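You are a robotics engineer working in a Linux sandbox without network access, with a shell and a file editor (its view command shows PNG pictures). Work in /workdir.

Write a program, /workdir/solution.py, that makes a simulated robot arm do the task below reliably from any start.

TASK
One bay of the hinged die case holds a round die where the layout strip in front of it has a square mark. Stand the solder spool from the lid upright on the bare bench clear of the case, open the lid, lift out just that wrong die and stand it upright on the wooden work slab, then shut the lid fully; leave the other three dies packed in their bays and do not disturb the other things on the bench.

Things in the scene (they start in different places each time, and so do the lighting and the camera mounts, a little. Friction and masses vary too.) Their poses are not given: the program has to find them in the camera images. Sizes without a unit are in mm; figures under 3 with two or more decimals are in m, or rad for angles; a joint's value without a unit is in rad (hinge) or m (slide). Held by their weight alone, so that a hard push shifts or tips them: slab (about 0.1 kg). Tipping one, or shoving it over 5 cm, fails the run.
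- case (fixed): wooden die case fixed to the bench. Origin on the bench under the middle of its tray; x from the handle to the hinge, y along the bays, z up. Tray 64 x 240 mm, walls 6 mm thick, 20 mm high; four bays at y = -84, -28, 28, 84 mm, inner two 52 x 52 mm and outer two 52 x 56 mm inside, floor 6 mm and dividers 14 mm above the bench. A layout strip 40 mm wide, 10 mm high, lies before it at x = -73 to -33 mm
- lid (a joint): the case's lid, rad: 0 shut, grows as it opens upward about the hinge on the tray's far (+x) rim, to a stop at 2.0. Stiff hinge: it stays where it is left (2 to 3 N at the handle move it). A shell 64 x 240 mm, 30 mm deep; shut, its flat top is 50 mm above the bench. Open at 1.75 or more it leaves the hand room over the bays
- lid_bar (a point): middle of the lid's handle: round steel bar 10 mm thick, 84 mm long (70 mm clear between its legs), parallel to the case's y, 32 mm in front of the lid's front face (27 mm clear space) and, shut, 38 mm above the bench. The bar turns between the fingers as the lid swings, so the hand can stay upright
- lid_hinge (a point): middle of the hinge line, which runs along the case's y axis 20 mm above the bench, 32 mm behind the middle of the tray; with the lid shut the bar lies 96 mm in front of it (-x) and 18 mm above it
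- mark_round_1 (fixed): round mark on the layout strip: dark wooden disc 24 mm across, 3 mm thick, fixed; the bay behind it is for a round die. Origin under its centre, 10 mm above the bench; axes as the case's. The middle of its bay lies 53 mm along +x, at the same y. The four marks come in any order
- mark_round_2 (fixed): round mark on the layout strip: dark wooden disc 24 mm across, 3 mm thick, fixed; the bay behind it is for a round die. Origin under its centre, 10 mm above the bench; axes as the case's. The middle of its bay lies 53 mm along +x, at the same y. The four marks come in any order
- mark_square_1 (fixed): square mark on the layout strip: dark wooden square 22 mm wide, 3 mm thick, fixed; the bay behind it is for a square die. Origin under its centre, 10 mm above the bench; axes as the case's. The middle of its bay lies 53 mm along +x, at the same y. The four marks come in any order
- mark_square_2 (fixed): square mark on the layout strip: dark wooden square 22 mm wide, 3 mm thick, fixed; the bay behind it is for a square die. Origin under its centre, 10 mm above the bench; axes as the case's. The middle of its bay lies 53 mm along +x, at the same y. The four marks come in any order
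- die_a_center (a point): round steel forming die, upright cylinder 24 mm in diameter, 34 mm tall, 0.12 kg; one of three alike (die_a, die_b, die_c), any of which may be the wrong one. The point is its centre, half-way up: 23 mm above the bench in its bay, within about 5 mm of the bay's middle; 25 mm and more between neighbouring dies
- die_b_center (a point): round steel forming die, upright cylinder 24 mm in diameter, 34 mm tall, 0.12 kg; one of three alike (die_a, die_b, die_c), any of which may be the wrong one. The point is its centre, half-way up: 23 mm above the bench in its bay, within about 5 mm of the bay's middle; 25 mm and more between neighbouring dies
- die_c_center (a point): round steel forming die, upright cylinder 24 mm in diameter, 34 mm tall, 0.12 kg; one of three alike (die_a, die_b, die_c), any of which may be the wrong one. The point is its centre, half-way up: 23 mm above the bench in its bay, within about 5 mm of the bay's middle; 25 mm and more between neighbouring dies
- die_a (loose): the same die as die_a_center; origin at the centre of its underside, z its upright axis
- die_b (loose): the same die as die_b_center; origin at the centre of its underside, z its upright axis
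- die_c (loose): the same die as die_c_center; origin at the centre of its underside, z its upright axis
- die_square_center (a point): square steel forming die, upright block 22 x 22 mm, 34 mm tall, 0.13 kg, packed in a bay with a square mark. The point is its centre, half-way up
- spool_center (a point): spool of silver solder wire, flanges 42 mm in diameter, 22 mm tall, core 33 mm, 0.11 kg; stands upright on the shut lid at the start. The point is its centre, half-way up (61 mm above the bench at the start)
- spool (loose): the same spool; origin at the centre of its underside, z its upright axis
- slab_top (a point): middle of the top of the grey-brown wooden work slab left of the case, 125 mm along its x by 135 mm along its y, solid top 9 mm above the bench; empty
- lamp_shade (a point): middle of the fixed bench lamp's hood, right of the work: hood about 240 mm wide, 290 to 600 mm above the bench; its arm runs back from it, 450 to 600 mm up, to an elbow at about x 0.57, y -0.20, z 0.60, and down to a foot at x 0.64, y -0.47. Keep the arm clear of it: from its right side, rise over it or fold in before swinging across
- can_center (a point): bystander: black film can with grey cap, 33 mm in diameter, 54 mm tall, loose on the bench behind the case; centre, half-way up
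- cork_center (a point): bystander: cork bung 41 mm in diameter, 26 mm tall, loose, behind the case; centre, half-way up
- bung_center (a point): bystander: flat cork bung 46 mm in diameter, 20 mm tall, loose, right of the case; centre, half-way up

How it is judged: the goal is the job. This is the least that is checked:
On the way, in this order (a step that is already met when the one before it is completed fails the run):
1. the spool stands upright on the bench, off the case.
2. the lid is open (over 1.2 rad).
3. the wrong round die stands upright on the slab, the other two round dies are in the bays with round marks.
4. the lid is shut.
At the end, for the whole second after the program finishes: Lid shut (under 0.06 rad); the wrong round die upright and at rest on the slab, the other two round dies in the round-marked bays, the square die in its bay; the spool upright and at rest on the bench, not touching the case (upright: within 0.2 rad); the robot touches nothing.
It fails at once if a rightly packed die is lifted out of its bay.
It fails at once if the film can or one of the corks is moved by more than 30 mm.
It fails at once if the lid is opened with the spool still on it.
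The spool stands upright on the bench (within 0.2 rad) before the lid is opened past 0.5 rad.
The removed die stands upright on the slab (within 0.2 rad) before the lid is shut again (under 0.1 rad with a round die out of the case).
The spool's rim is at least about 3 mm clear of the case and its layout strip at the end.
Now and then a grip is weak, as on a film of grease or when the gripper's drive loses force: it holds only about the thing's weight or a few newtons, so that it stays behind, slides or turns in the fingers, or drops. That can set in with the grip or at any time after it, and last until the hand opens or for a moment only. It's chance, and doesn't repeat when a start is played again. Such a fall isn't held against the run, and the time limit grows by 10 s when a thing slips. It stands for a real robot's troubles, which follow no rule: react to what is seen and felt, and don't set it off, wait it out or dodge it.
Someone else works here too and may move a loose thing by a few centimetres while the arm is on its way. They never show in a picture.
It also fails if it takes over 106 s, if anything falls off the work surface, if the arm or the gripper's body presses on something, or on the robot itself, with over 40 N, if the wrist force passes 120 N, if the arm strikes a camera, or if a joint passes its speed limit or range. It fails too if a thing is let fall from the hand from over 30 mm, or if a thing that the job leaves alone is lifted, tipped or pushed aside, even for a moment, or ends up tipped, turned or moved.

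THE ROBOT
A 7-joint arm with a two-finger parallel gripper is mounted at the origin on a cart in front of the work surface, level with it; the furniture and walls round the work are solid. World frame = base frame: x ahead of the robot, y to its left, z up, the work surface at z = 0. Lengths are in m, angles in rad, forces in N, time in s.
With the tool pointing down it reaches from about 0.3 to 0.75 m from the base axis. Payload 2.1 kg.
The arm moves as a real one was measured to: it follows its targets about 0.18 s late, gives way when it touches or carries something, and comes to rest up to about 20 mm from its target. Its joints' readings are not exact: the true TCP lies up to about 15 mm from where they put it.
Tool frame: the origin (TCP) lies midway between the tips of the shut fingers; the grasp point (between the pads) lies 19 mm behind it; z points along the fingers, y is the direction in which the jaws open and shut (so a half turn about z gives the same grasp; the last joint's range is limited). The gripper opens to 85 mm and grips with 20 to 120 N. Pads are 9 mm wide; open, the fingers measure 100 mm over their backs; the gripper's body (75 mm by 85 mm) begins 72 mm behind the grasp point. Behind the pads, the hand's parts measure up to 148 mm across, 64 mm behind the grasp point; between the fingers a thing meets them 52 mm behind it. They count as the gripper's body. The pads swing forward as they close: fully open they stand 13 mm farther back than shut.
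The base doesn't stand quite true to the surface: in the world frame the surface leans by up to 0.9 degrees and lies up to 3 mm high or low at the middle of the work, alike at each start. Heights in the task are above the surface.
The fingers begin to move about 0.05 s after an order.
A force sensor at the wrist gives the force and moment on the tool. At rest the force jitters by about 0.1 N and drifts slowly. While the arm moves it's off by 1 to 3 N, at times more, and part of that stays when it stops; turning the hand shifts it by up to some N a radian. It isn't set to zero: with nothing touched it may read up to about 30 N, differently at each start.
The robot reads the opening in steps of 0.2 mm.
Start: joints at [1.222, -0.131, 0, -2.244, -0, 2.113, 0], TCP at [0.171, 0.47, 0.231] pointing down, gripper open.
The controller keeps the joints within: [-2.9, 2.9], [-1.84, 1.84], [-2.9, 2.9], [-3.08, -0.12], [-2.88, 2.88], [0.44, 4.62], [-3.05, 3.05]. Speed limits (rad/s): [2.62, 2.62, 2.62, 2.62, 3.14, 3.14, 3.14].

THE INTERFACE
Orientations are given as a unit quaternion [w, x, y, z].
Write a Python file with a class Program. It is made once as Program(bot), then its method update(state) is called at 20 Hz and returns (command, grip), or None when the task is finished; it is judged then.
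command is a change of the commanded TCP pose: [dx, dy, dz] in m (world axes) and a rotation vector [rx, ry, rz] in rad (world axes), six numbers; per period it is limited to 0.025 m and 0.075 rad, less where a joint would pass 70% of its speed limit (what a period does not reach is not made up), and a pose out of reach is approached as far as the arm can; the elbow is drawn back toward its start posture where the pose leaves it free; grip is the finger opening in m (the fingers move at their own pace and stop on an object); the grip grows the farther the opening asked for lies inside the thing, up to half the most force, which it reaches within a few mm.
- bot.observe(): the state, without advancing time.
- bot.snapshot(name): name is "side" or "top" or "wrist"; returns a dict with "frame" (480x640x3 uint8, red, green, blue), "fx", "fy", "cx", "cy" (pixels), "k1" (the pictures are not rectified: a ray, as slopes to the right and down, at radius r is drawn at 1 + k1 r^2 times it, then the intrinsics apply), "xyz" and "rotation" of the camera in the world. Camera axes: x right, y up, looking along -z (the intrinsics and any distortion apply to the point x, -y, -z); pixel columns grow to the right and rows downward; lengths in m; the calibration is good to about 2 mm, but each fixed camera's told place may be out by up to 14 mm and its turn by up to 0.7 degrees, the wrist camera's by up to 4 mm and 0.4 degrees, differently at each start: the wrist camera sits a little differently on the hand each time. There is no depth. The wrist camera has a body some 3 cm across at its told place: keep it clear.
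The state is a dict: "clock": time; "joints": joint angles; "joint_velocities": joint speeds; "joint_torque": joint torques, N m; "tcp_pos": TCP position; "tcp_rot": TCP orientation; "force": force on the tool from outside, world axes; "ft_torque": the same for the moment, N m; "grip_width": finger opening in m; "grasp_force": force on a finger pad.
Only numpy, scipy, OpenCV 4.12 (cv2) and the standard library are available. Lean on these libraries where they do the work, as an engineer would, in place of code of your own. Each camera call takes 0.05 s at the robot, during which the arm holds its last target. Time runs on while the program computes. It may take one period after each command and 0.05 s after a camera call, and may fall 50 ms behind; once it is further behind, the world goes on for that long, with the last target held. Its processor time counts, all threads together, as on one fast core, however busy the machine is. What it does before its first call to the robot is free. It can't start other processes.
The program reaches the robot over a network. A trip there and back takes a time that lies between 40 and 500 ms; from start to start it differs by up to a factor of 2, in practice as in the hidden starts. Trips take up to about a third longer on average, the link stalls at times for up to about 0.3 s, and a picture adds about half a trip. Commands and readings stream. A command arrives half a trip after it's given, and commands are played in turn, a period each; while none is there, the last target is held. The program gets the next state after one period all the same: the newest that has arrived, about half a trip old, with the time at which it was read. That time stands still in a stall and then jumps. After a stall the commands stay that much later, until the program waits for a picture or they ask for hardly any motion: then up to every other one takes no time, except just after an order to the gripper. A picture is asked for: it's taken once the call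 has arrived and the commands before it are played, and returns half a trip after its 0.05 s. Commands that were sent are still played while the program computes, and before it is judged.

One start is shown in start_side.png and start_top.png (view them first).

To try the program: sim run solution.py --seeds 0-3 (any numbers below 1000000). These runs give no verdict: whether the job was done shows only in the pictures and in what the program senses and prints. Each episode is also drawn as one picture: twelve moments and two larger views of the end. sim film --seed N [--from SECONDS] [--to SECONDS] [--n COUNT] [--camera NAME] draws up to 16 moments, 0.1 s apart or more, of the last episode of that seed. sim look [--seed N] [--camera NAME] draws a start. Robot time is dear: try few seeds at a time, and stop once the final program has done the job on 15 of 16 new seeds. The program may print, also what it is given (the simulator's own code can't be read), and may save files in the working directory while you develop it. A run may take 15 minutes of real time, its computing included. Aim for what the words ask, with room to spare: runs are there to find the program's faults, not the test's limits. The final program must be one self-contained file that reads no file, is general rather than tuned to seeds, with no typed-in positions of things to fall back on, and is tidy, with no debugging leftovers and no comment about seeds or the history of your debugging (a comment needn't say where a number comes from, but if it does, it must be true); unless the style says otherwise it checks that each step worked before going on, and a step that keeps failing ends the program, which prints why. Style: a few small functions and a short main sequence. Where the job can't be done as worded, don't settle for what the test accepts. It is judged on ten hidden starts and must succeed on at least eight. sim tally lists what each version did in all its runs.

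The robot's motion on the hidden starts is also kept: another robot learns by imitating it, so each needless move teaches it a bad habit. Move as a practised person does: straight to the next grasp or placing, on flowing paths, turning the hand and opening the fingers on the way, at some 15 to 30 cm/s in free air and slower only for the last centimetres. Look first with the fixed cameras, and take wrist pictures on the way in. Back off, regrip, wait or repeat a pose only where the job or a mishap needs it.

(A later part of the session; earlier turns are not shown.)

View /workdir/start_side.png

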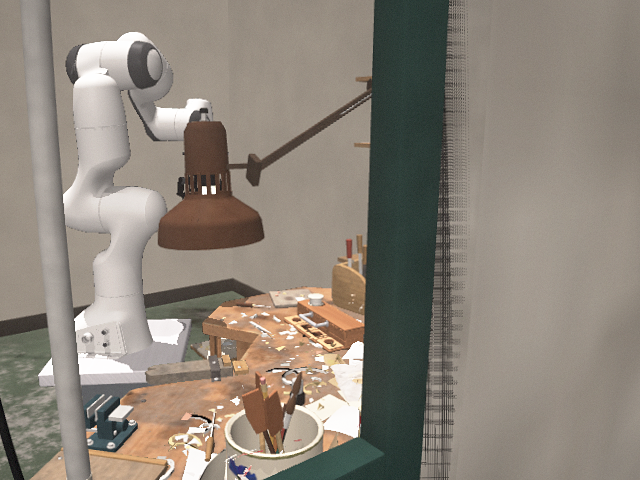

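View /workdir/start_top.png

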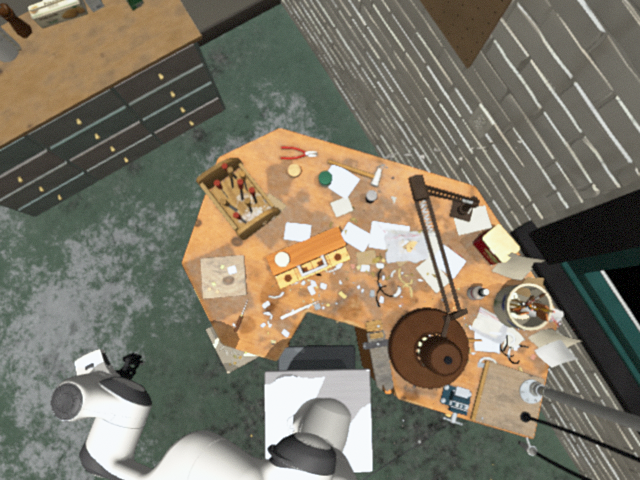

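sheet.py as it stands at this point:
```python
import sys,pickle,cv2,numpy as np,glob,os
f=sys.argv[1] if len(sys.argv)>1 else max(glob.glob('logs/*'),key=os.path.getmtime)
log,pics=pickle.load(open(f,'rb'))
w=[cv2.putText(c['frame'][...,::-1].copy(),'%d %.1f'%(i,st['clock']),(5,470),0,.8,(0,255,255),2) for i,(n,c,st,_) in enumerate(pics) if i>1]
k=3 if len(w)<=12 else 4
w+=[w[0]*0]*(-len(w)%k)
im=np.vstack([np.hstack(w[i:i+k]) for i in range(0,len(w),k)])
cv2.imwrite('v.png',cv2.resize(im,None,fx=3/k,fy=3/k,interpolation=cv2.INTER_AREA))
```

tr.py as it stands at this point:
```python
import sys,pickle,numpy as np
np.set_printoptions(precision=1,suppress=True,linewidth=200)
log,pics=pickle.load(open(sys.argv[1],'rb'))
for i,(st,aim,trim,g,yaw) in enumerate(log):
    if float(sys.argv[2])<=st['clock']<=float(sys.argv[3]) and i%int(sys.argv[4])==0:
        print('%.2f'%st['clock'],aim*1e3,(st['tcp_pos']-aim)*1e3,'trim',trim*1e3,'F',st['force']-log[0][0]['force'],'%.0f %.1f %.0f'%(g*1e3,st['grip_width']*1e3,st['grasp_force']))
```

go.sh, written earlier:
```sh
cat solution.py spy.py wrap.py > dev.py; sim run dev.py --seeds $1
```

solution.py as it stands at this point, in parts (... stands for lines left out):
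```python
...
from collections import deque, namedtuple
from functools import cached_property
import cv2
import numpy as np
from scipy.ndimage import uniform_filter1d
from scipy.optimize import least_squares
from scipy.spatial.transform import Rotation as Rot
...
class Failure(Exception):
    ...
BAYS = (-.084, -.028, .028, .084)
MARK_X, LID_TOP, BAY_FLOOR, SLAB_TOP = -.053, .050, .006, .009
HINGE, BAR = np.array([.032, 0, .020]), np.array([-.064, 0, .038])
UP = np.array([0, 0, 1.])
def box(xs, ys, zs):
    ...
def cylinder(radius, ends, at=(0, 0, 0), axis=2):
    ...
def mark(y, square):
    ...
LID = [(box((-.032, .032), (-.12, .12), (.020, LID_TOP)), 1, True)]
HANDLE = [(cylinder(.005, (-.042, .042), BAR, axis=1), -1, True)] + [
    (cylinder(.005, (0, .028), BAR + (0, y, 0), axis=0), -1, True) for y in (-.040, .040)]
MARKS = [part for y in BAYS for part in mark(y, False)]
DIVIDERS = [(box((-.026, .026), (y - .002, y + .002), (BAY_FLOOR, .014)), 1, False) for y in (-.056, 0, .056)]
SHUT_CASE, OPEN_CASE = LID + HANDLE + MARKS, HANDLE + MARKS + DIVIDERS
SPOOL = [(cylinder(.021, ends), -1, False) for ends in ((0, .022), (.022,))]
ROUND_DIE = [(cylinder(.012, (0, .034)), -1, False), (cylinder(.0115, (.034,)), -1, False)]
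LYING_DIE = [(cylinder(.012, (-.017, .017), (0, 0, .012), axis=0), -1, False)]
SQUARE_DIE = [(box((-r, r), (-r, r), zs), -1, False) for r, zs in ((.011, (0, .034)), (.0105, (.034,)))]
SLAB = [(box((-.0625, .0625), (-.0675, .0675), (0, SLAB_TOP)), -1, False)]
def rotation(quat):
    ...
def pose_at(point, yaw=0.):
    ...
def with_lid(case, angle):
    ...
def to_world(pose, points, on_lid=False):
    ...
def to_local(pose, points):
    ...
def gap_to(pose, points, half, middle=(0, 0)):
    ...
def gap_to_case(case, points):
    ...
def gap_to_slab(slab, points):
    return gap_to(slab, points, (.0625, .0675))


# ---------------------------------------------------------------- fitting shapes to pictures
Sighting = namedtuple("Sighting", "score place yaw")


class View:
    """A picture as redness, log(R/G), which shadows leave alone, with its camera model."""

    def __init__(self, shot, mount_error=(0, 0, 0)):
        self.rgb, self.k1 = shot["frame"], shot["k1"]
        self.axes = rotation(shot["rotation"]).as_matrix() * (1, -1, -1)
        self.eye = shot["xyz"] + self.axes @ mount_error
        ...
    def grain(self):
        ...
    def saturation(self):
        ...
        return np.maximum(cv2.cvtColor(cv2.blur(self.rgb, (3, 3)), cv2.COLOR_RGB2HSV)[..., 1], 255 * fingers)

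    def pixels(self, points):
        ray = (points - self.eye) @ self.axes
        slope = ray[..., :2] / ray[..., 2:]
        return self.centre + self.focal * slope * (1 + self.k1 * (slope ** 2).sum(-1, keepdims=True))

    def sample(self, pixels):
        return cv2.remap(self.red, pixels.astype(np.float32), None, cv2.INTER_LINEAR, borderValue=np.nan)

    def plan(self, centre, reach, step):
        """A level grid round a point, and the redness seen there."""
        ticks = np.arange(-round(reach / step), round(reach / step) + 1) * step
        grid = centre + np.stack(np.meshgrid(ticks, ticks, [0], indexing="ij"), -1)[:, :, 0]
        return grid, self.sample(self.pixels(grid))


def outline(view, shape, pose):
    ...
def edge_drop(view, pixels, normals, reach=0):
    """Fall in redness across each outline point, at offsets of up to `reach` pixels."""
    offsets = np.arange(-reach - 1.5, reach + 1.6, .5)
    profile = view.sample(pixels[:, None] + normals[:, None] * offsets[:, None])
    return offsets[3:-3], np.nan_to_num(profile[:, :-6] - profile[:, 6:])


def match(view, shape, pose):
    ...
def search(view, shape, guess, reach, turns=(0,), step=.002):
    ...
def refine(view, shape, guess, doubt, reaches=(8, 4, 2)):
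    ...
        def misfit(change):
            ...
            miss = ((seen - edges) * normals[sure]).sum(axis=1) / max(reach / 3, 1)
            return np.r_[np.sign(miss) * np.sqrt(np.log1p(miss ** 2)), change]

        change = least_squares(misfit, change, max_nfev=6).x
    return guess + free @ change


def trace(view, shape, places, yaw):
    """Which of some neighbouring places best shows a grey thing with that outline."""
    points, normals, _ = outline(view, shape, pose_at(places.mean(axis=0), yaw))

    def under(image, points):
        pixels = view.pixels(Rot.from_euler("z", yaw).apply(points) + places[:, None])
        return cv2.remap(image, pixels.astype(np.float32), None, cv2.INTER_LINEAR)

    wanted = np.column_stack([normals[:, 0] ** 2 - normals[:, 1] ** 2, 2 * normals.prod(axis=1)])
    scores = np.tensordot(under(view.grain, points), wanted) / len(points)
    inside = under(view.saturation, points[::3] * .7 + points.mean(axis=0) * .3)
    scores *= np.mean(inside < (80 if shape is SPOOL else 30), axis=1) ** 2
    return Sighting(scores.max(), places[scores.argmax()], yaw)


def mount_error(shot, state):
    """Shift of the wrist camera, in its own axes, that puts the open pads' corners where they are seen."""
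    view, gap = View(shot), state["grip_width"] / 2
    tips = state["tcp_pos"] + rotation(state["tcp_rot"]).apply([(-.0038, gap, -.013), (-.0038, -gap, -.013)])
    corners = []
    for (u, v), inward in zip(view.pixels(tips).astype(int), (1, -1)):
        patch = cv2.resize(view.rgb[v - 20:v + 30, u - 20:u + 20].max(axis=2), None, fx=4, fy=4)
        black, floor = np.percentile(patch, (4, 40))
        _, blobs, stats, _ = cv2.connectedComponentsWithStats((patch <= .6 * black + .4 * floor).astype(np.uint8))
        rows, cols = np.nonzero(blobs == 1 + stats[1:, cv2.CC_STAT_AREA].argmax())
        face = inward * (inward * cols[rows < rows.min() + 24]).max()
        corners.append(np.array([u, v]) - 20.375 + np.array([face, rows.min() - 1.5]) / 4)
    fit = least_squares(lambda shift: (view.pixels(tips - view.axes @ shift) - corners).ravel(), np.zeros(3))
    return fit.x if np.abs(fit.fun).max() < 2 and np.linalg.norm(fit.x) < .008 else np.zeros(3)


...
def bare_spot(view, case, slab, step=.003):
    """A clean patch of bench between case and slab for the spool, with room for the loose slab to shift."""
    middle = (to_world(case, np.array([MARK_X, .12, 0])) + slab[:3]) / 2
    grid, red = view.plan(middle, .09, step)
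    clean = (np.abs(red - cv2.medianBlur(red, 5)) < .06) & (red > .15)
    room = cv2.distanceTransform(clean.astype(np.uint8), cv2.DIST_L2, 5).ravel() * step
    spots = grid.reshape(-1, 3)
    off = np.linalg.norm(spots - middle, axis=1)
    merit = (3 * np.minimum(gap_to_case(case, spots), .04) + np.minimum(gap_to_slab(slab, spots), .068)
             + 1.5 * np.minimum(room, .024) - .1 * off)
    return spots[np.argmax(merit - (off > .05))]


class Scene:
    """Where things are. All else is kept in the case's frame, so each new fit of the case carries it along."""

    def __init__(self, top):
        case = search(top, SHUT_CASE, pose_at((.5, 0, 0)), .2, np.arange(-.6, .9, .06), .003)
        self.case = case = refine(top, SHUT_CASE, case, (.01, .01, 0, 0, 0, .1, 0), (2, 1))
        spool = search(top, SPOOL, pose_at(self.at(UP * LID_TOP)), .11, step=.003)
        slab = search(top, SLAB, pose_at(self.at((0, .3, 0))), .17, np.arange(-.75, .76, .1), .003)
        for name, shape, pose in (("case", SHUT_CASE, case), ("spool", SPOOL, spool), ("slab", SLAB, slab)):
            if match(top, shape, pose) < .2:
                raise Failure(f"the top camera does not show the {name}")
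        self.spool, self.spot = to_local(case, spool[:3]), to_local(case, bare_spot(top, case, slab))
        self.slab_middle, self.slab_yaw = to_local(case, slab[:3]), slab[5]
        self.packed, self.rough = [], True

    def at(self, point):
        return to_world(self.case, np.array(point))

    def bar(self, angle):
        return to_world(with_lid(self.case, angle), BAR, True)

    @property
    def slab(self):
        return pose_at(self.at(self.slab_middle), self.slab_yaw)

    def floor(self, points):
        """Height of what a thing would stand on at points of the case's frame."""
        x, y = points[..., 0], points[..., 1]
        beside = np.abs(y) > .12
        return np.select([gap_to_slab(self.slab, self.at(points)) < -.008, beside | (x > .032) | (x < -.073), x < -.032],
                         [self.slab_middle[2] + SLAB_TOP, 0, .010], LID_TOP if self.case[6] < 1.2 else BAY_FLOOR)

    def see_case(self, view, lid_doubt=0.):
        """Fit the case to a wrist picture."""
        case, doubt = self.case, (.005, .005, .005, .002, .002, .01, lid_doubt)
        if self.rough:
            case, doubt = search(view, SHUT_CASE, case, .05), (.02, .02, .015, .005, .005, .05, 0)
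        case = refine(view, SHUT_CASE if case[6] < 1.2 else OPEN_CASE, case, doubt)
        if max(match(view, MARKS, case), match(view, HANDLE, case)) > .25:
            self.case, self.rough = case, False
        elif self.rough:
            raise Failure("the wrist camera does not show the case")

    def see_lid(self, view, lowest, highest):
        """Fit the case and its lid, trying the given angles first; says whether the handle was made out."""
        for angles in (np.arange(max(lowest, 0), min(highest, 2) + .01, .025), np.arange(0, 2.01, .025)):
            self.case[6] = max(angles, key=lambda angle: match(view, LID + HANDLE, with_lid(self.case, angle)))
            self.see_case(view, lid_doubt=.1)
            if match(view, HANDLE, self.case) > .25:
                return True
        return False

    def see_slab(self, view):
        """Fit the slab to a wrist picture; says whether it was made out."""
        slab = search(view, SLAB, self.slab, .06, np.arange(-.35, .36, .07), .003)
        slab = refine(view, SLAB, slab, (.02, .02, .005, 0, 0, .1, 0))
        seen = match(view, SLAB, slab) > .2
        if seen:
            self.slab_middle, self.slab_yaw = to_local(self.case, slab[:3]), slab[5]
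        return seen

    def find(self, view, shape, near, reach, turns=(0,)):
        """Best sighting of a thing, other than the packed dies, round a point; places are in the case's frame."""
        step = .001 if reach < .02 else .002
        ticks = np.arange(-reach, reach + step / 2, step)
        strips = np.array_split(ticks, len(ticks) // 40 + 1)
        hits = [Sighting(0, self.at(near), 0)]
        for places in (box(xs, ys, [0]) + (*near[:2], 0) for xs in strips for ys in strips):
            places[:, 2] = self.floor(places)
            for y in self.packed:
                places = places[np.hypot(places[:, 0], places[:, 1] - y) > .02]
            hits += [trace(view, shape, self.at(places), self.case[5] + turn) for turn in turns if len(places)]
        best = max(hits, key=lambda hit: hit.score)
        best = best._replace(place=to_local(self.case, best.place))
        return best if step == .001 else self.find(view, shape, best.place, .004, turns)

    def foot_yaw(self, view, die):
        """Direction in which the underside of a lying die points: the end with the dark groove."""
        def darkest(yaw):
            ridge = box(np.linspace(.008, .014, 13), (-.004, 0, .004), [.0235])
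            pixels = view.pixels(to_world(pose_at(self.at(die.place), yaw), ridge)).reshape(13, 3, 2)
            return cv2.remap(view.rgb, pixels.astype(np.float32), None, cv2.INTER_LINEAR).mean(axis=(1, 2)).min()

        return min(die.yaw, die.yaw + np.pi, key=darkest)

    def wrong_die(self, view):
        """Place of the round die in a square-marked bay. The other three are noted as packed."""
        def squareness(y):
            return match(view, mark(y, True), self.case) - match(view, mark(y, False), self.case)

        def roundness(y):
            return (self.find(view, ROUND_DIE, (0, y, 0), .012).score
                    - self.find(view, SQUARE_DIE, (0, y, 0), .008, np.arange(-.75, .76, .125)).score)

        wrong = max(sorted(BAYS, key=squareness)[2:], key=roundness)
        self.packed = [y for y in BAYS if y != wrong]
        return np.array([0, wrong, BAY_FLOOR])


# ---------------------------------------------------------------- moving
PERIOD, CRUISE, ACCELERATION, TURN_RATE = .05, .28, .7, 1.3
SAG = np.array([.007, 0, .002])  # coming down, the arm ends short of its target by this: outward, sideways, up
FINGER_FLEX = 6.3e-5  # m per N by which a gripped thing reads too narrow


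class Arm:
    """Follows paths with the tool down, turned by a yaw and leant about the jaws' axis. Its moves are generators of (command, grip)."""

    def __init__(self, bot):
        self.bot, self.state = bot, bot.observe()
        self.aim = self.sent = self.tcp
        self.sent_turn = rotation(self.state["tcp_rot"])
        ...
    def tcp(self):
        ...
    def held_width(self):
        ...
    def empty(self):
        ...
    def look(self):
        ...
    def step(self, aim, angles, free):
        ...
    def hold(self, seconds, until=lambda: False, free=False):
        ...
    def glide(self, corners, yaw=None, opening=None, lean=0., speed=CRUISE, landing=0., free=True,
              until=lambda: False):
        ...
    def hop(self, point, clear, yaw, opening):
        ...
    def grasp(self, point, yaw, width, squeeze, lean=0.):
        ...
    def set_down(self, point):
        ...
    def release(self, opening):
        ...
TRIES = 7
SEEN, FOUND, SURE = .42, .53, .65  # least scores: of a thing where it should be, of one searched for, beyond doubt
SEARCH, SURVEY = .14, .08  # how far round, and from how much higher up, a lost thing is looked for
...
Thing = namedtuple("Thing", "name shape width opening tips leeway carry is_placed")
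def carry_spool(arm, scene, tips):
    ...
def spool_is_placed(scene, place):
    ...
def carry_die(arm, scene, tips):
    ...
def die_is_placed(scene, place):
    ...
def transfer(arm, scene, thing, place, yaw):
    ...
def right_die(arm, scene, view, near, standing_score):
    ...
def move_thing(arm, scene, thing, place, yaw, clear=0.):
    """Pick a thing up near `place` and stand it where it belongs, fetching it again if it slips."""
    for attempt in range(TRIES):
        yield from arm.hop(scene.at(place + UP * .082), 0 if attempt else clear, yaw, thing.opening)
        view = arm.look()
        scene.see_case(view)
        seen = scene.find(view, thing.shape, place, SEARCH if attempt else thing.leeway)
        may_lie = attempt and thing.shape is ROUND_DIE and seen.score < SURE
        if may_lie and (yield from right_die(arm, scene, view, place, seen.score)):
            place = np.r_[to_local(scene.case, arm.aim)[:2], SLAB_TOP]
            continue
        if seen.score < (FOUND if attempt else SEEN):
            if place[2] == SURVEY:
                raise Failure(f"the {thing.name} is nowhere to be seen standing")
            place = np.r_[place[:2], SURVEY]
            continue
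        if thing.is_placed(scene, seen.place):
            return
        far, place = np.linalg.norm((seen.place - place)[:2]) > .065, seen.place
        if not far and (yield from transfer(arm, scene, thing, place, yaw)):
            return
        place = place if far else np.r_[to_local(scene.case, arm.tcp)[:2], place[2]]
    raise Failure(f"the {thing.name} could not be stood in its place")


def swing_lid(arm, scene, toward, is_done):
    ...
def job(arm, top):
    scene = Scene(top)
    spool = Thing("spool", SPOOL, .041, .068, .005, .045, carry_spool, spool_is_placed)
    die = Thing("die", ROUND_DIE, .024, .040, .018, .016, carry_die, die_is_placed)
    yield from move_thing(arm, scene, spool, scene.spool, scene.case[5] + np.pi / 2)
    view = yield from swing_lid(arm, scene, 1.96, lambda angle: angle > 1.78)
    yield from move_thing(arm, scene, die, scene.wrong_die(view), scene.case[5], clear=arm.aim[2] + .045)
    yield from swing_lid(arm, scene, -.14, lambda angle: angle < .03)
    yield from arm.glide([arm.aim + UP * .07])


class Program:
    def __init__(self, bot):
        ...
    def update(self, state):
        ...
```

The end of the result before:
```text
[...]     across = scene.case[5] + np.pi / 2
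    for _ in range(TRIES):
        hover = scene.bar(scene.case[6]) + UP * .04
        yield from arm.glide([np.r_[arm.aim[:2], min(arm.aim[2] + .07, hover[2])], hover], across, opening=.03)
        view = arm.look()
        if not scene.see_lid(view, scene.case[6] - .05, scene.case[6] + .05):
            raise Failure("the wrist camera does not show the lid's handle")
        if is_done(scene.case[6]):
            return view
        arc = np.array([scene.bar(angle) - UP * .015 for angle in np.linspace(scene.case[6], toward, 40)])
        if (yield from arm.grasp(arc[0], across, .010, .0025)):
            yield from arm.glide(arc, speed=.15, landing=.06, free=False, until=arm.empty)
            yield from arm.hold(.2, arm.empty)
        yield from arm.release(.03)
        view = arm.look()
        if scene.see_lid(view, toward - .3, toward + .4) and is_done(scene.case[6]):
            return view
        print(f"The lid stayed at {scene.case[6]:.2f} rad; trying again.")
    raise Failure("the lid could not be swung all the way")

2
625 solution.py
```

```bash
cd /workdir; python3 - <<'E'
s=open('solution.py').read()
def rep(a,b):
    global s
    assert a in s,a
    s=s.replace(a,b)
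rep('''    """Follows paths with the tool down, turned by a yaw and leant about the jaws' axis. Its moves are generators of (command, grip)."""''',
'''    """Follows paths with the tool down, but for its `angles`: a lean about the jaws' axis and a yaw.

    Its moves are generators of (command, grip).
    """''')
rep('''        beside = np.abs(y) > .12
        return np.select([gap_to_slab(self.slab, self.at(points)) < -.008, beside | (x > .032) | (x < -.073), x < -.032],
                         [self.slab_middle[2] + SLAB_TOP, 0, .010], LID_TOP if self.case[6] < 1.2 else BAY_FLOOR)
''','''        on_slab = gap_to_slab(self.slab, self.at(points)) < -.008
        on_bench, on_strip = (np.abs(y) > .12) | (x > .032) | (x < -.073), x < -.032
        return np.select([on_slab, on_bench, on_strip], [self.slab_middle[2] + SLAB_TOP, 0, .010],
                         LID_TOP if self.case[6] < 1.2 else BAY_FLOOR)
''')
rep("(np.arange(max(lowest, 0), min(highest, 2) + .01, .025), np.arange(0, 2.01, .025))","(np.unique(np.arange(lowest, highest + .01, .025).clip(0, 2)), np.arange(0, 2.01, .025))")
rep('''    def __init__(self, top):
''','''    def __init__(self, top):
        """Search the work area for the case, then its lid for the spool and the bench to its left for the slab."""
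''')
rep('''        if thing.is_placed(scene, seen.place):
            return
        far, place = np.linalg.norm((seen.place - place)[:2]) > .065, seen.place
        if not far and (yield from transfer(arm, scene, thing, place, yaw)):
            return
        place = place if far else np.r_[to_local(scene.case, arm.tcp)[:2], place[2]]
''','''        if thing.is_placed(scene, seen.place):
            return
        within_reach, place = np.linalg.norm((seen.place - place)[:2]) < .065, seen.place
        if within_reach:
            if (yield from transfer(arm, scene, thing, place, yaw)):
                return
            place = np.r_[to_local(scene.case, arm.tcp)[:2], place[2]]
''')
rep("within_reach","under_hand")
rep('''    yield from arm.glide([arm.aim + UP * .07])
''','''    yield from arm.glide([arm.aim + UP * .07])
    print(f"Done: spool on the bench, wrong die on the slab, lid at {scene.case[6]:.3f} rad.")
''')
rep('''    scores *= np.mean(inside < (80 if shape is SPOOL else 30), axis=1) ** 2''','''    scores *= np.mean(inside < (80 if shape is SPOOL else 30), axis=1) ** 2  # the spool is cream, the dies steel''')
open('solution.py','w').write(s)
E
awk 'length>120' solution.py; sim run solution.py --seeds 100-103
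```

```text
seed 100: ran (24.24 s, 0.33 s of it while the program computed)
  peaks (forces smoothed over 0.04 s; joint_speed as a share of its limit): {'wrist_N': 12.91, 'joint_speed': 0.57}
  printed:
    The spool was not held or does not stand right; trying again.
    Stopped: the wrist camera does not show the lid's handle
seed 101: ran (26.75 s, 0.23 s of it while the program computed)
  peaks (forces smoothed over 0.04 s; joint_speed as a share of its limit): {'wrist_N': 15.39, 'joint_speed': 0.56}
  printed:
    Done: spool on the bench, wrong die on the slab, lid at 0.008 rad.
seed 102: ran (25.79 s, 0.23 s of it while the program computed)
  peaks (forces smoothed over 0.04 s; joint_speed as a share of its limit): {'wrist_N': 17.05, 'joint_speed': 0.55}; upsets: ['slab was moved 26 mm at 1.7 s']
  printed:
    Done: spool on the bench, wrong die on the slab, lid at 0.006 rad.
seed 103: ran (27.65 s, 0.22 s of it while the program computed)
  peaks (forces smoothed over 0.04 s; joint_speed as a share of its limit): {'wrist_N': 14.65, 'joint_speed': 0.55}; upsets: ['slab was moved 18 mm at 1.7 s']
  printed:
    Done: spool on the bench, wrong die on the slab, lid at 0.013 rad.
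seed 100 drawn, picture: /workdir/pics/film_24_100.png
seed 101 drawn, picture: /workdir/pics/film_24_101.png
seed 102 drawn, picture: /workdir/pics/film_24_102.png
seed 103 drawn, picture: /workdir/pics/film_24_103.png
4 run
```

```bash
cd /workdir; sim film --seed 100 --from 4 --to 24 --n 16 --camera wrist
```

View /workdir/pics/film_24_100.png

```text
picture: /workdir/pics/part_0_100.png
```

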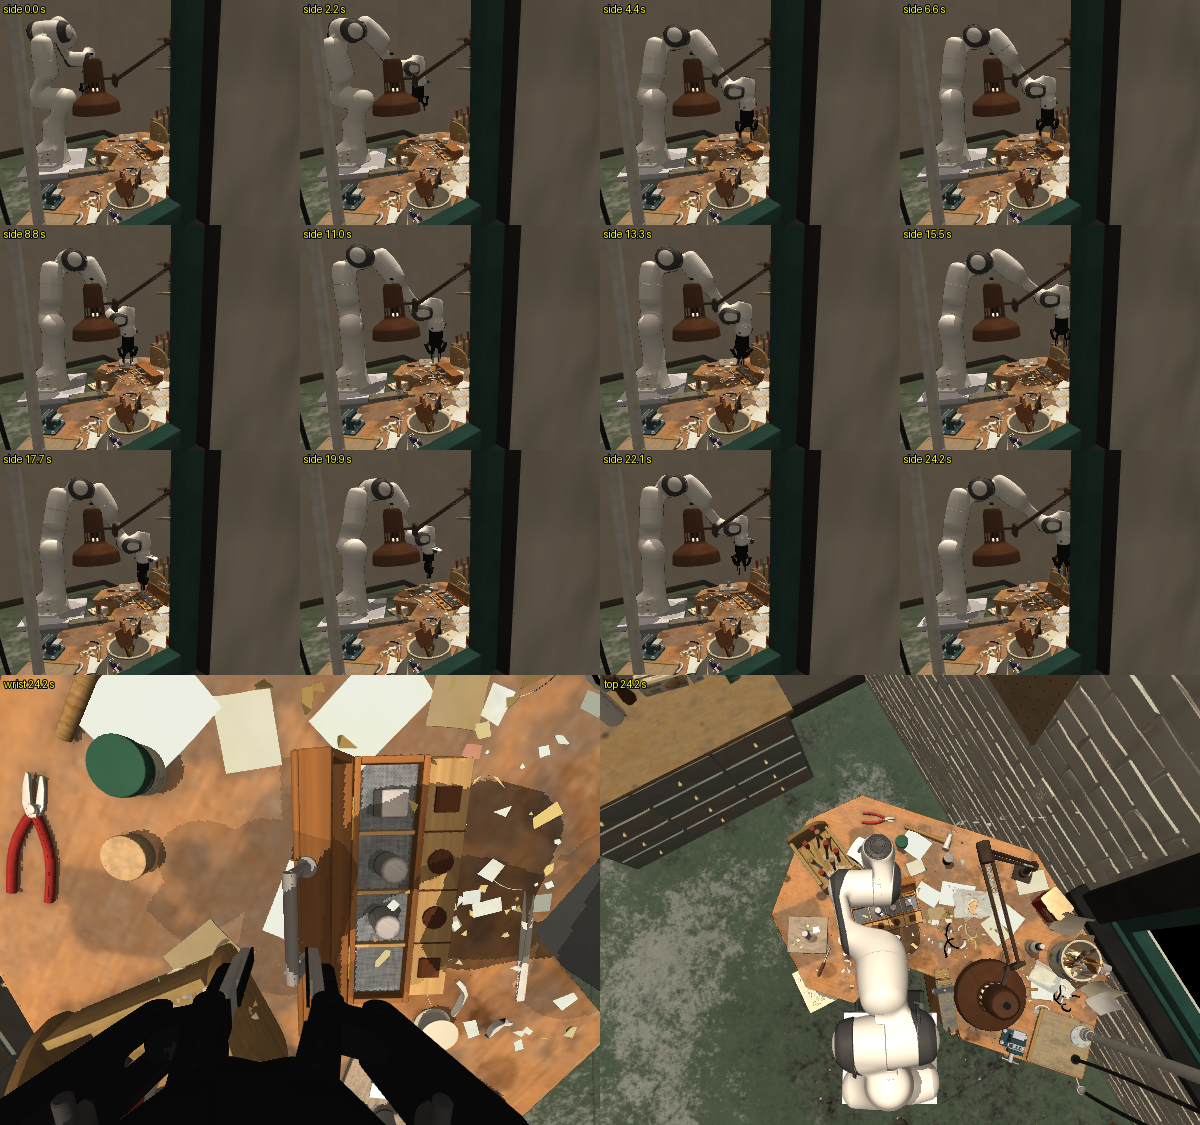

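```bash
cd /workdir; sh go.sh 100; python3 sheet.py
```

View /workdir/v.png

View /workdir/pics/part_0_100.png

```text
seed 100: ran (24.46 s, 0.63 s of it while the program computed)
  peaks (forces smoothed over 0.04 s; joint_speed as a share of its limit): {'wrist_N': 12.78, 'joint_speed': 0.57}
  printed:
      case [511.3  13.4   3.7  -6.9   0.3 257.5   0. ]
      find spool [-5.4 23.3 50. ] 0.81 0.26
    4.7 GRASP False [ 3.1 -0.5  1.6] w 39.0 f 59 trim [10.1 -1.7  2. ]
    The spool was not held or does not stand right; trying again.
      case [509.8  15.4   7.3  -8.4   2.3 256.9   0. ]
      find spool [-0.6 26.  50. ] 0.86 0.26
    7.2 GRASP True [ 1.3 -1.6  1.3] w 40.7 f 60 trim [ 2.4 -0.8  2. ]
    9.5 DOWN [-1.   2.8 -0.1] 40.5
      find spool [-66.9 167.2   0. ] 0.86 0.26
      case [509.9  15.4   4.7 -10.1   2.  261.9   9.3]
      marks 0.28 handle 0.53
    12.6 GRASP True [-0.  -0.6  0.9] w 9.7 f 25 trim [ 6.7 -2.   2. ]
      case [ 509.6   13.7    5.3  -11.8    1.1  255.5 1970.7]
      marks 0.47 handle 0.32
      find round [-5. 72.  6.] 0.17 0.26
      find square [-1. 76.  6.] 0.12 0.26
      find round [  2. -82.   6.] 0.49 0.26
      find square [  2. -82.   6.] 0.74 0.26
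      wrong 0.084 [ 0.31 -0.31 -0.22  0.19]
      case [ 511.2   14.9    6.4  -12.8    0.7  245.9 1970.7]
      find round [-3. 87.  6.] 0.68 0.25
    17.8 GRASP True [-0.  -1.2  1.3] w 24.1 f 62 trim [ 1.  -1.6  2. ]
      slab [-20.1 287.9   3.2] 0.37
    20.6 DOWN [-1.4  2.3 -0.3] 24.1
      find round [-19.7 292.   12.2] 0.66 0.25
      case [ 510.5   11.5    4.7  -14.1    0.2  244.7 1973.7]
      case [ 510.5   11.5    4.8  -15.2   -0.3  245.7 1975. ]
      marks 0.43 handle 0.14
    Stopped: the wrist camera does not show the lid's handle
    log /workdir/logs/0b3c6d09.pkl t 22.6667
seed 100 drawn, picture: /workdir/pics/film_25_100.png
1 run
```

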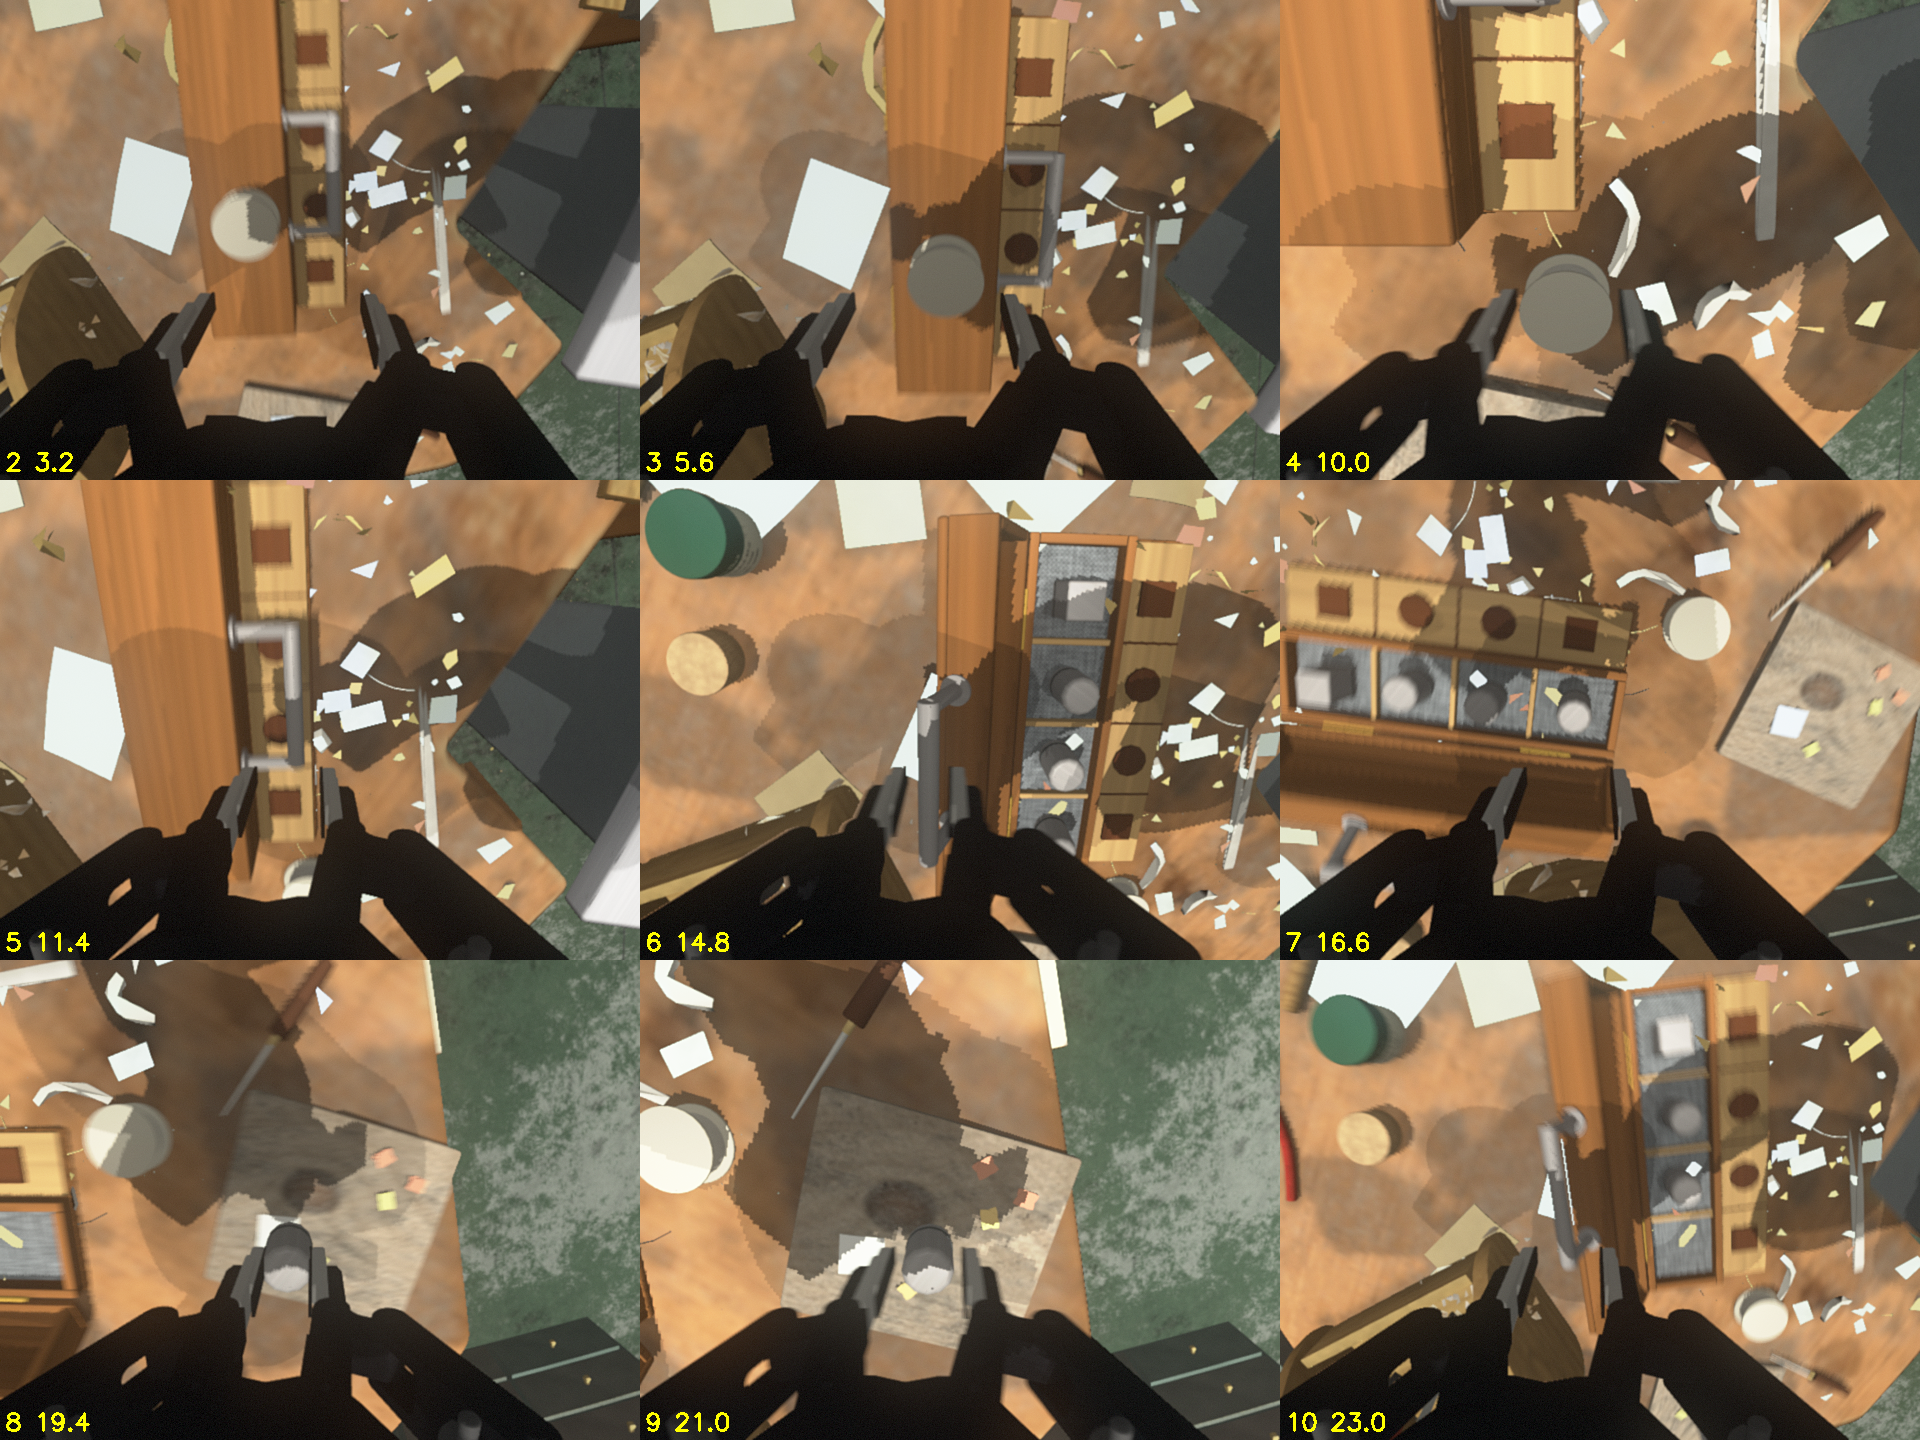

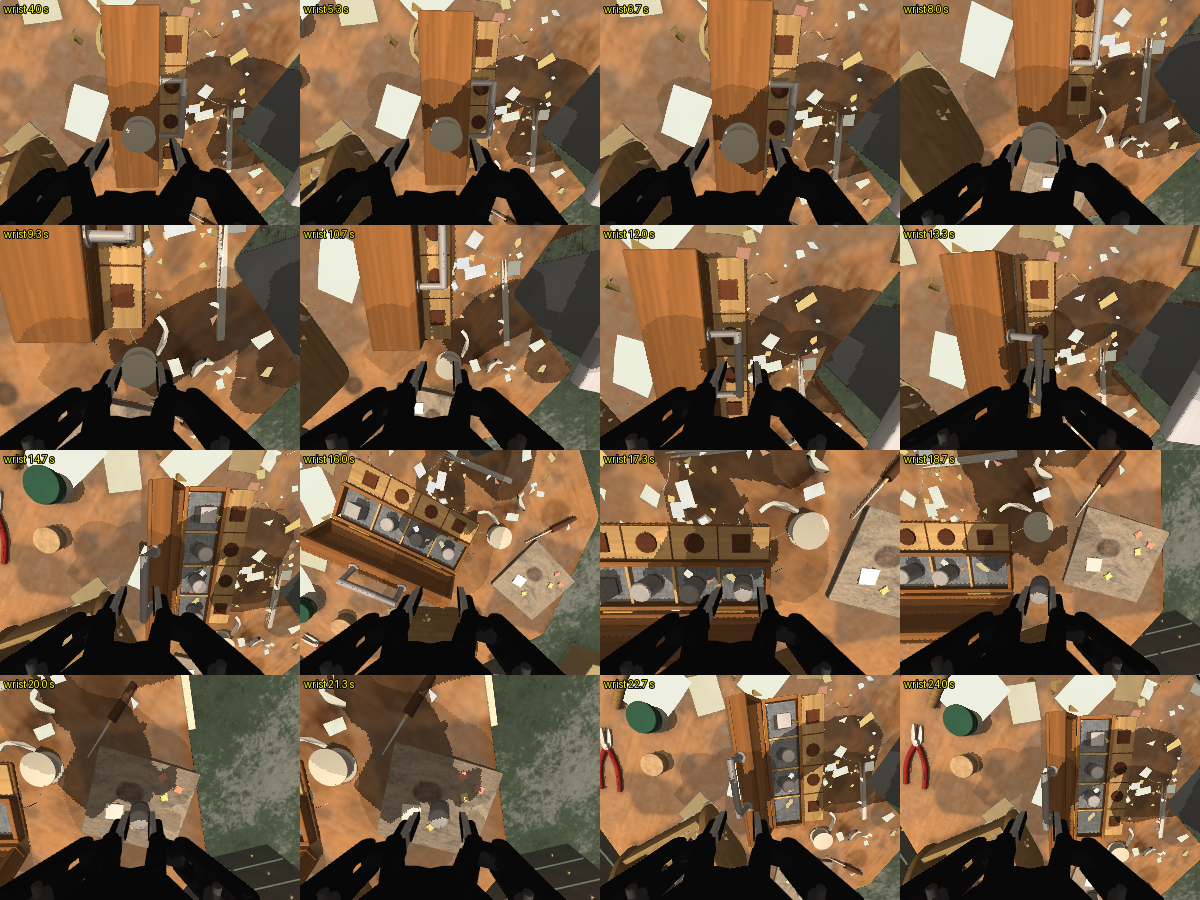

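```bash
cd /workdir; python3 tr.py logs/0b3c6d09.pkl 4.3 5.1 1; cat > t12.py <<'E'
from solution import *
import pickle,glob
for n in sorted(glob.glob('logs/*')):
    log,pics=pickle.load(open(n,'rb'));me=mount_error(pics[1][1],pics[1][2]);V=lambda i:View(pics[i][1],me)
    s=Scene(View(pics[0][1]));s.see_case(V(2));out=[]
    for i in range(3,len(pics)):
        l=log[pics[i][3]-1] if pics[i][3]<=len(log) else None
        if abs(l[3]-.03)>1e-4: continue
        v=V(i);A=np.arange(0,2.01,.025);m=np.array([match(v,LID+HANDLE,with_lid(s.case,a)) for a in A]);a=A[m.argmax()]
        s.case[6]=a;s.see_case(v,.1)
        out.append('%.2f: %.2f/%.2f ->%.2f h%.2f'%(s.case[6],m.max(),m[abs(A-a)>.12].max(),match(v,LID+HANDLE,s.case),match(v,HANDLE,s.case)))
    print(n[5:13],(me*1e3).round(1),' | '.join(out))
E
python3 t12.py
```

```text
4.33 [500.   34.9  58.5] [-2.5  0.3  2.1] trim [10.1 -1.7  2. ] F [ 0.8  0.6 -0. ] 33 68.1 0
4.38 [500.   34.9  58.5] [-2.  -0.1  0.7] trim [10.1 -1.7  2. ] F [ 0.4  0.4 -0.6] 33 68.1 0
4.43 [500.   34.9  58.5] [-1.4 -0.6 -0.3] trim [10.1 -1.7  2. ] F [ 0.4  0.4 -0.5] 33 68.1 0
4.48 [500.   34.9  58.5] [-0.7 -0.8 -0.3] trim [10.1 -1.7  2. ] F [ 0.8  0.2 -0.4] 33 63.3 0
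4.53 [500.   34.9  58.5] [ 0.1 -0.8  0. ] trim [10.1 -1.7  2. ] F [ 0.6  0.6 -0.2] 33 55.8 0
4.58 [500.   34.9  58.5] [ 0.8 -0.8  0.4] trim [10.1 -1.7  2. ] F [ 0.7  0.2 -0.4] 33 48.3 0
4.63 [500.   34.9  58.5] [ 1.3 -0.8  0.5] trim [10.1 -1.7  2. ] F [ 1.7  0.6 -0.3] 33 40.9 3
4.68 [500.   34.9  58.5] [ 2.4 -0.7  1.3] trim [10.1 -1.7  2. ] F [ 1.1  0.3 -0.1] 33 35.8 60
4.73 [500.   34.9  61.2] [ 3.1 -0.5 -1.1] trim [10.1 -1.7  2. ] F [ 1.  -0.1 -0.6] 68 35.3 59
4.78 [500.   34.9  65.7] [ 3.1 -0.4 -5.7] trim [10.1 -1.7  2. ] F [-0.4 -0.1  2.5] 68 35.1 59
4.83 [500.   34.9  72. ] [  3.3  -0.3 -12. ] trim [10.1 -1.7  2. ] F [-0.5 -0.   3.4] 68 35.1 59
4.88 [500.   34.9  80. ] [  3.5  -0.2 -20. ] trim [10.1 -1.7  2. ] F [-0.6 -0.3  3.5] 68 35.1 59
4.93 [500.   34.9  89.7] [  3.6  -0.1 -29.8] trim [10.1 -1.7  2. ] F [-0.8 -0.2  3.5] 68 35.1 59
4.98 [500.   34.9 101.2] [  3.7   0.1 -41.4] trim [10.1 -1.7  2. ] F [-0.2  0.2 -0.5] 68 38.6 0
5.03 [500.   34.9 112.7] [  3.6   0.5 -52.9] trim [10.1 -1.7  2. ] F [0.3 0.2 0.1] 68 46.1 0
5.08 [500.3  34.9 121.8] [  3.4   0.8 -62. ] trim [10.1 -1.7  2. ] F [-0.1  0.1 -0.4] 68 52.3 0
0b2b5334 [-2.8 -2.5 -1.6] 0.00: 0.34/0.08 ->0.46 h0.59 | 1.96: 0.23/0.14 ->0.36 h0.44 | 1.96: 0.35/0.15 ->0.38 h0.43 | 0.95: 0.05/0.04 ->0.05 h0.11
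0b369a62 [-2.3 -1.6  0.7] 0.00: 0.40/0.14 ->0.44 h0.54 | 1.97: 0.22/0.09 ->0.35 h0.48 | 1.96: 0.37/0.12 ->0.43 h0.50 | 0.27: 0.19/0.04 ->0.27 h0.26 | 0.29: 0.30/0.06 ->0.41 h0.57 | -0.01: 0.32/0.05 ->0.43 h0.53
0b3c6d09 [-1.1 -2.3 -0.2] 0.01: 0.35/0.13 ->0.40 h0.53 | 1.97: 0.20/0.12 ->0.23 h0.31 | 1.98: 0.20/0.14 ->0.09 h0.14
0b4c25be [-1.6  1.5 -2.4] 0.00: 0.32/0.08 ->0.49 h0.57 | 1.88: 0.22/0.10 ->0.33 h0.40 | 1.88: 0.27/0.17 ->0.36 h0.48 | 0.08: 0.27/0.07 ->0.36 h0.44 | 0.11: 0.41/0.09 ->0.45 h0.56 | 0.00: 0.36/0.03 ->0.39 h0.52
0b4f2541 [-2.8 -0.7  3.6] 0.01: 0.36/0.11 ->0.42 h0.51 | 1.98: 0.24/0.11 ->0.37 h0.47
0b5587b5 [-1.1  0.7  3.2] 0.01: 0.36/0.13 ->0.44 h0.57 | 1.95: 0.24/0.11 ->0.33 h0.40 | 1.96: 0.33/0.15 ->0.36 h0.42 | 0.02: 0.30/0.03 ->0.41 h0.58
0b57fe54 [-2.5  3.3  0.6] 0.01: 0.34/0.07 ->0.41 h0.51 | 1.98: 0.26/0.11 ->0.37 h0.47 | 1.99: 0.30/0.18 ->0.39 h0.47 | 0.00: 0.23/0.08 ->0.32 h0.42
0b588452 [-3.7 -0.2  2.2] 0.01: 0.38/0.06 ->0.44 h0.55 | 1.97: 0.28/0.09 ->0.39 h0.48 | 1.97: 0.38/0.15 ->0.46 h0.51 | 0.02: 0.22/0.04 ->0.44 h0.58
0b597dbc [-0.6 -0.4  1.4] -0.00: 0.35/0.05 ->0.49 h0.58 | 1.98: 0.28/0.13 ->0.40 h0.49 | 1.99: 0.36/0.14 ->0.45 h0.52 | -0.00: 0.23/0.03 ->0.34 h0.47
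0b598df8 [-0.2 -1.3  0.7] 0.02: 0.22/0.13 ->0.42 h0.53 | 1.96: 0.25/0.11 ->0.36 h0.47 | 1.95: 0.34/0.19 ->0.40 h0.46 | 0.02: 0.11/0.06 ->0.43 h0.55
0b5f25a7 [-3.2  0.   1.1] -0.00: 0.35/0.12 ->0.46 h0.56 | 1.97: 0.22/0.10 ->0.35 h0.45 | 1.97: 0.33/0.13 ->0.37 h0.48 | 0.02: 0.26/0.04 ->0.38 h0.52
0b6952a4 [ 1.1 -1.8 -2.5] 0.01: 0.22/0.14 ->0.50 h0.58 | 1.95: 0.26/0.12 ->0.40 h0.50 | 1.95: 0.42/0.15 ->0.49 h0.55 | 0.00: 0.13/0.05 ->0.40 h0.52
```

```bash
cd /workdir; python3 - <<'E'
s=open('solution.py').read()
def rep(a,b):
    global s
    assert a in s,a
    s=s.replace(a,b)
def between(a,b,new):
    global s
    i=s.index(a);j=s.index(b,i);s=s[:i]+new+s[j:]
between("def trace(","def mount_error",'''def along_grain(view, pixels, normals):
    """How well rows of outline pixels run along the picture's grain: near 1 if all of a row does, 0 by chance."""
    wanted = np.column_stack([normals[:, 0] ** 2 - normals[:, 1] ** 2, 2 * normals.prod(axis=1)])
    return np.tensordot(sample(view.grain, pixels), wanted) / len(normals)


def trace(view, shape, places, yaw):
    """Which of some neighbouring places best shows a grey thing with that outline."""
    points, normals, _ = outline(view, shape, pose_at(places.mean(axis=0), yaw))
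    points = Rot.from_euler("z", yaw).apply(points)
    scores = along_grain(view, view.pixels(points + places[:, None]), normals)
    inside = sample(view.saturation, view.pixels(points[::3] * .7 + points.mean(axis=0) * .3 + places[:, None]))
    scores *= np.mean(inside < (80 if shape is SPOOL else 30), axis=1) ** 2  # the spool is cream, the dies steel
    return Sighting(scores.max(), places[scores.argmax()], yaw)


def lid_score(view, case):
    """How well lid and handle fit, by colour and by grain, since the bench behind the handle may be as grey as it."""
    points, normals, on_lid = outline(view, HANDLE, case)
    handle = along_grain(view, view.pixels(to_world(case, points, on_lid))[None], normals)[0]
    return (handle + match(view, LID + HANDLE, case)) / 2


''')
between("    def sample(self","    def plan","")
rep("self.sample(self.pixels(grid))","sample(self.red, self.pixels(grid))")
rep("view.sample(pixels[:, None]","sample(view.red, pixels[:, None]")
rep('''class View:''','''def sample(image, pixels):
    return cv2.remap(image, pixels.astype(np.float32), None, cv2.INTER_LINEAR,
                     borderValue=np.nan if image.ndim == 2 and image.dtype == np.float32 else 0)


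class View:''')
rep("cv2.remap(view.rgb, pixels.astype(np.float32), None, cv2.INTER_LINEAR).mean","sample(view.rgb, pixels).mean")
rep('''def sample(image, pixels):
    return cv2.remap(image, pixels.astype(np.float32), None, cv2.INTER_LINEAR,
                     borderValue=np.nan if image.ndim == 2 and image.dtype == np.float32 else 0)
''','''def sample(image, pixels, outside=0):
    return cv2.remap(image, pixels.astype(np.float32), None, cv2.INTER_LINEAR, borderValue=outside)
''')
rep("sample(self.red, self.pixels(grid))","sample(self.red, self.pixels(grid), np.nan)")
rep("normals[:, None] * offsets[:, None])\n","normals[:, None] * offsets[:, None], np.nan)\n")
between("    def see_lid","    def see_slab",'''    def see_lid(self, view, lowest, highest):
        """Fit the case and its lid, trying the given angles before all others; gives the fit's score."""
        before, fits = self.case, []
        for angles in (np.unique(np.arange(lowest, highest + .01, .025).clip(0, 2)), np.arange(0, 2.01, .025)):
            self.case = max((with_lid(before, angle) for angle in angles), key=lambda case: lid_score(view, case))
            self.see_case(view, lid_doubt=.1)
            fits.append((lid_score(view, self.case), self.case))
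            if fits[-1][0] > .35:
                break
        score, self.case = max(fits, key=lambda fit: fit[0])
        return score

''')
open('solution.py','w').write(s)
E
cat > t12.py <<'E'
from solution import *
import pickle,glob
for n in sorted(glob.glob('logs/*')):
    log,pics=pickle.load(open(n,'rb'));me=mount_error(pics[1][1],pics[1][2]);V=lambda i:View(pics[i][1],me)
    s=Scene(View(pics[0][1]));s.see_case(V(2));out=[]
    for i in range(3,len(pics)):
        l=log[pics[i][3]-1] if pics[i][3]<=len(log) else None
        if abs(l[3]-.03)>1e-4: continue
        v=V(i);b=s.case.copy();e=1.96 if pics[i][2]['tcp_pos'][0]>.56 else -.14
        sc=s.see_lid(v,e-.3,e+.4);t=s.case;f=[]
        for a in np.arange(0,2.01,.05):
            s.case=with_lid(b,a);s.see_case(v,.1)
            if abs(s.case[6]-t[6])>.08:f.append((lid_score(v,s.case),s.case[6]))
        s.case=t;out.append('%.2f: %.2f (false %.2f@%.1f)'%(t[6],sc,*max(f)))
    print(n[5:13],' | '.join(out))
E
python3 t12.py
```

```text
0b2b5334 0.00: 0.54 (false 0.24@0.1) | 1.96: 0.47 (false 0.15@1.6) | 1.96: 0.44 (false 0.19@1.7) | 0.02: 0.48 (false 0.09@1.0)
0b369a62 0.00: 0.50 (false 0.19@1.1) | 1.97: 0.45 (false 0.16@1.6) | 1.96: 0.51 (false 0.13@1.1) | 0.27: 0.27 (false 0.08@0.4) | 0.29: 0.46 (false 0.21@0.5) | -0.01: 0.47 (false 0.06@0.2)
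0b3c6d09 0.01: 0.51 (false 0.23@0.1) | 1.97: 0.35 (false 0.17@1.6) | 1.98: 0.24 (false 0.14@0.5)
0b4c25be 0.00: 0.51 (false 0.17@1.1) | 1.88: 0.45 (false 0.15@1.7) | 1.88: 0.48 (false 0.23@1.6) | 0.08: 0.39 (false 0.11@1.0) | 0.11: 0.46 (false 0.11@1.1) | 0.00: 0.45 (false 0.03@0.5)
0b4f2541 0.01: 0.48 (false 0.15@1.1) | 1.98: 0.48 (false 0.17@1.6)
0b5587b5 0.01: 0.48 (false 0.16@1.1) | 1.95: 0.46 (false 0.18@1.6) | 1.96: 0.49 (false 0.22@1.7) | 0.01: 0.46 (false 0.08@0.1)
0b57fe54 0.01: 0.46 (false 0.18@1.1) | 1.98: 0.50 (false 0.13@1.6) | 1.99: 0.49 (false 0.29@1.5) | 0.00: 0.44 (false 0.09@1.0)
0b588452 0.01: 0.51 (false 0.17@1.1) | 1.97: 0.47 (false 0.11@-0.1) | 1.97: 0.50 (false 0.19@1.6) | 0.02: 0.47 (false 0.07@1.0)
0b597dbc -0.00: 0.52 (false 0.17@1.1) | 1.98: 0.48 (false 0.10@-0.1) | 1.99: 0.51 (false 0.19@1.6) | -0.00: 0.43 (false 0.07@0.9)
0b598df8 0.02: 0.47 (false 0.20@1.1) | 1.96: 0.46 (false 0.15@1.6) | 1.95: 0.48 (false 0.18@1.1) | 0.02: 0.47 (false 0.09@1.0)
0b5f25a7 -0.00: 0.52 (false 0.16@1.1) | 1.97: 0.46 (false 0.15@1.6) | 1.97: 0.47 (false 0.18@0.1) | 0.02: 0.45 (false 0.04@0.2)
0b6952a4 0.01: 0.52 (false 0.20@1.1) | 1.95: 0.48 (false 0.13@1.6) | 1.95: 0.55 (false 0.15@1.1) | 0.00: 0.46 (false 0.07@0.2)
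```

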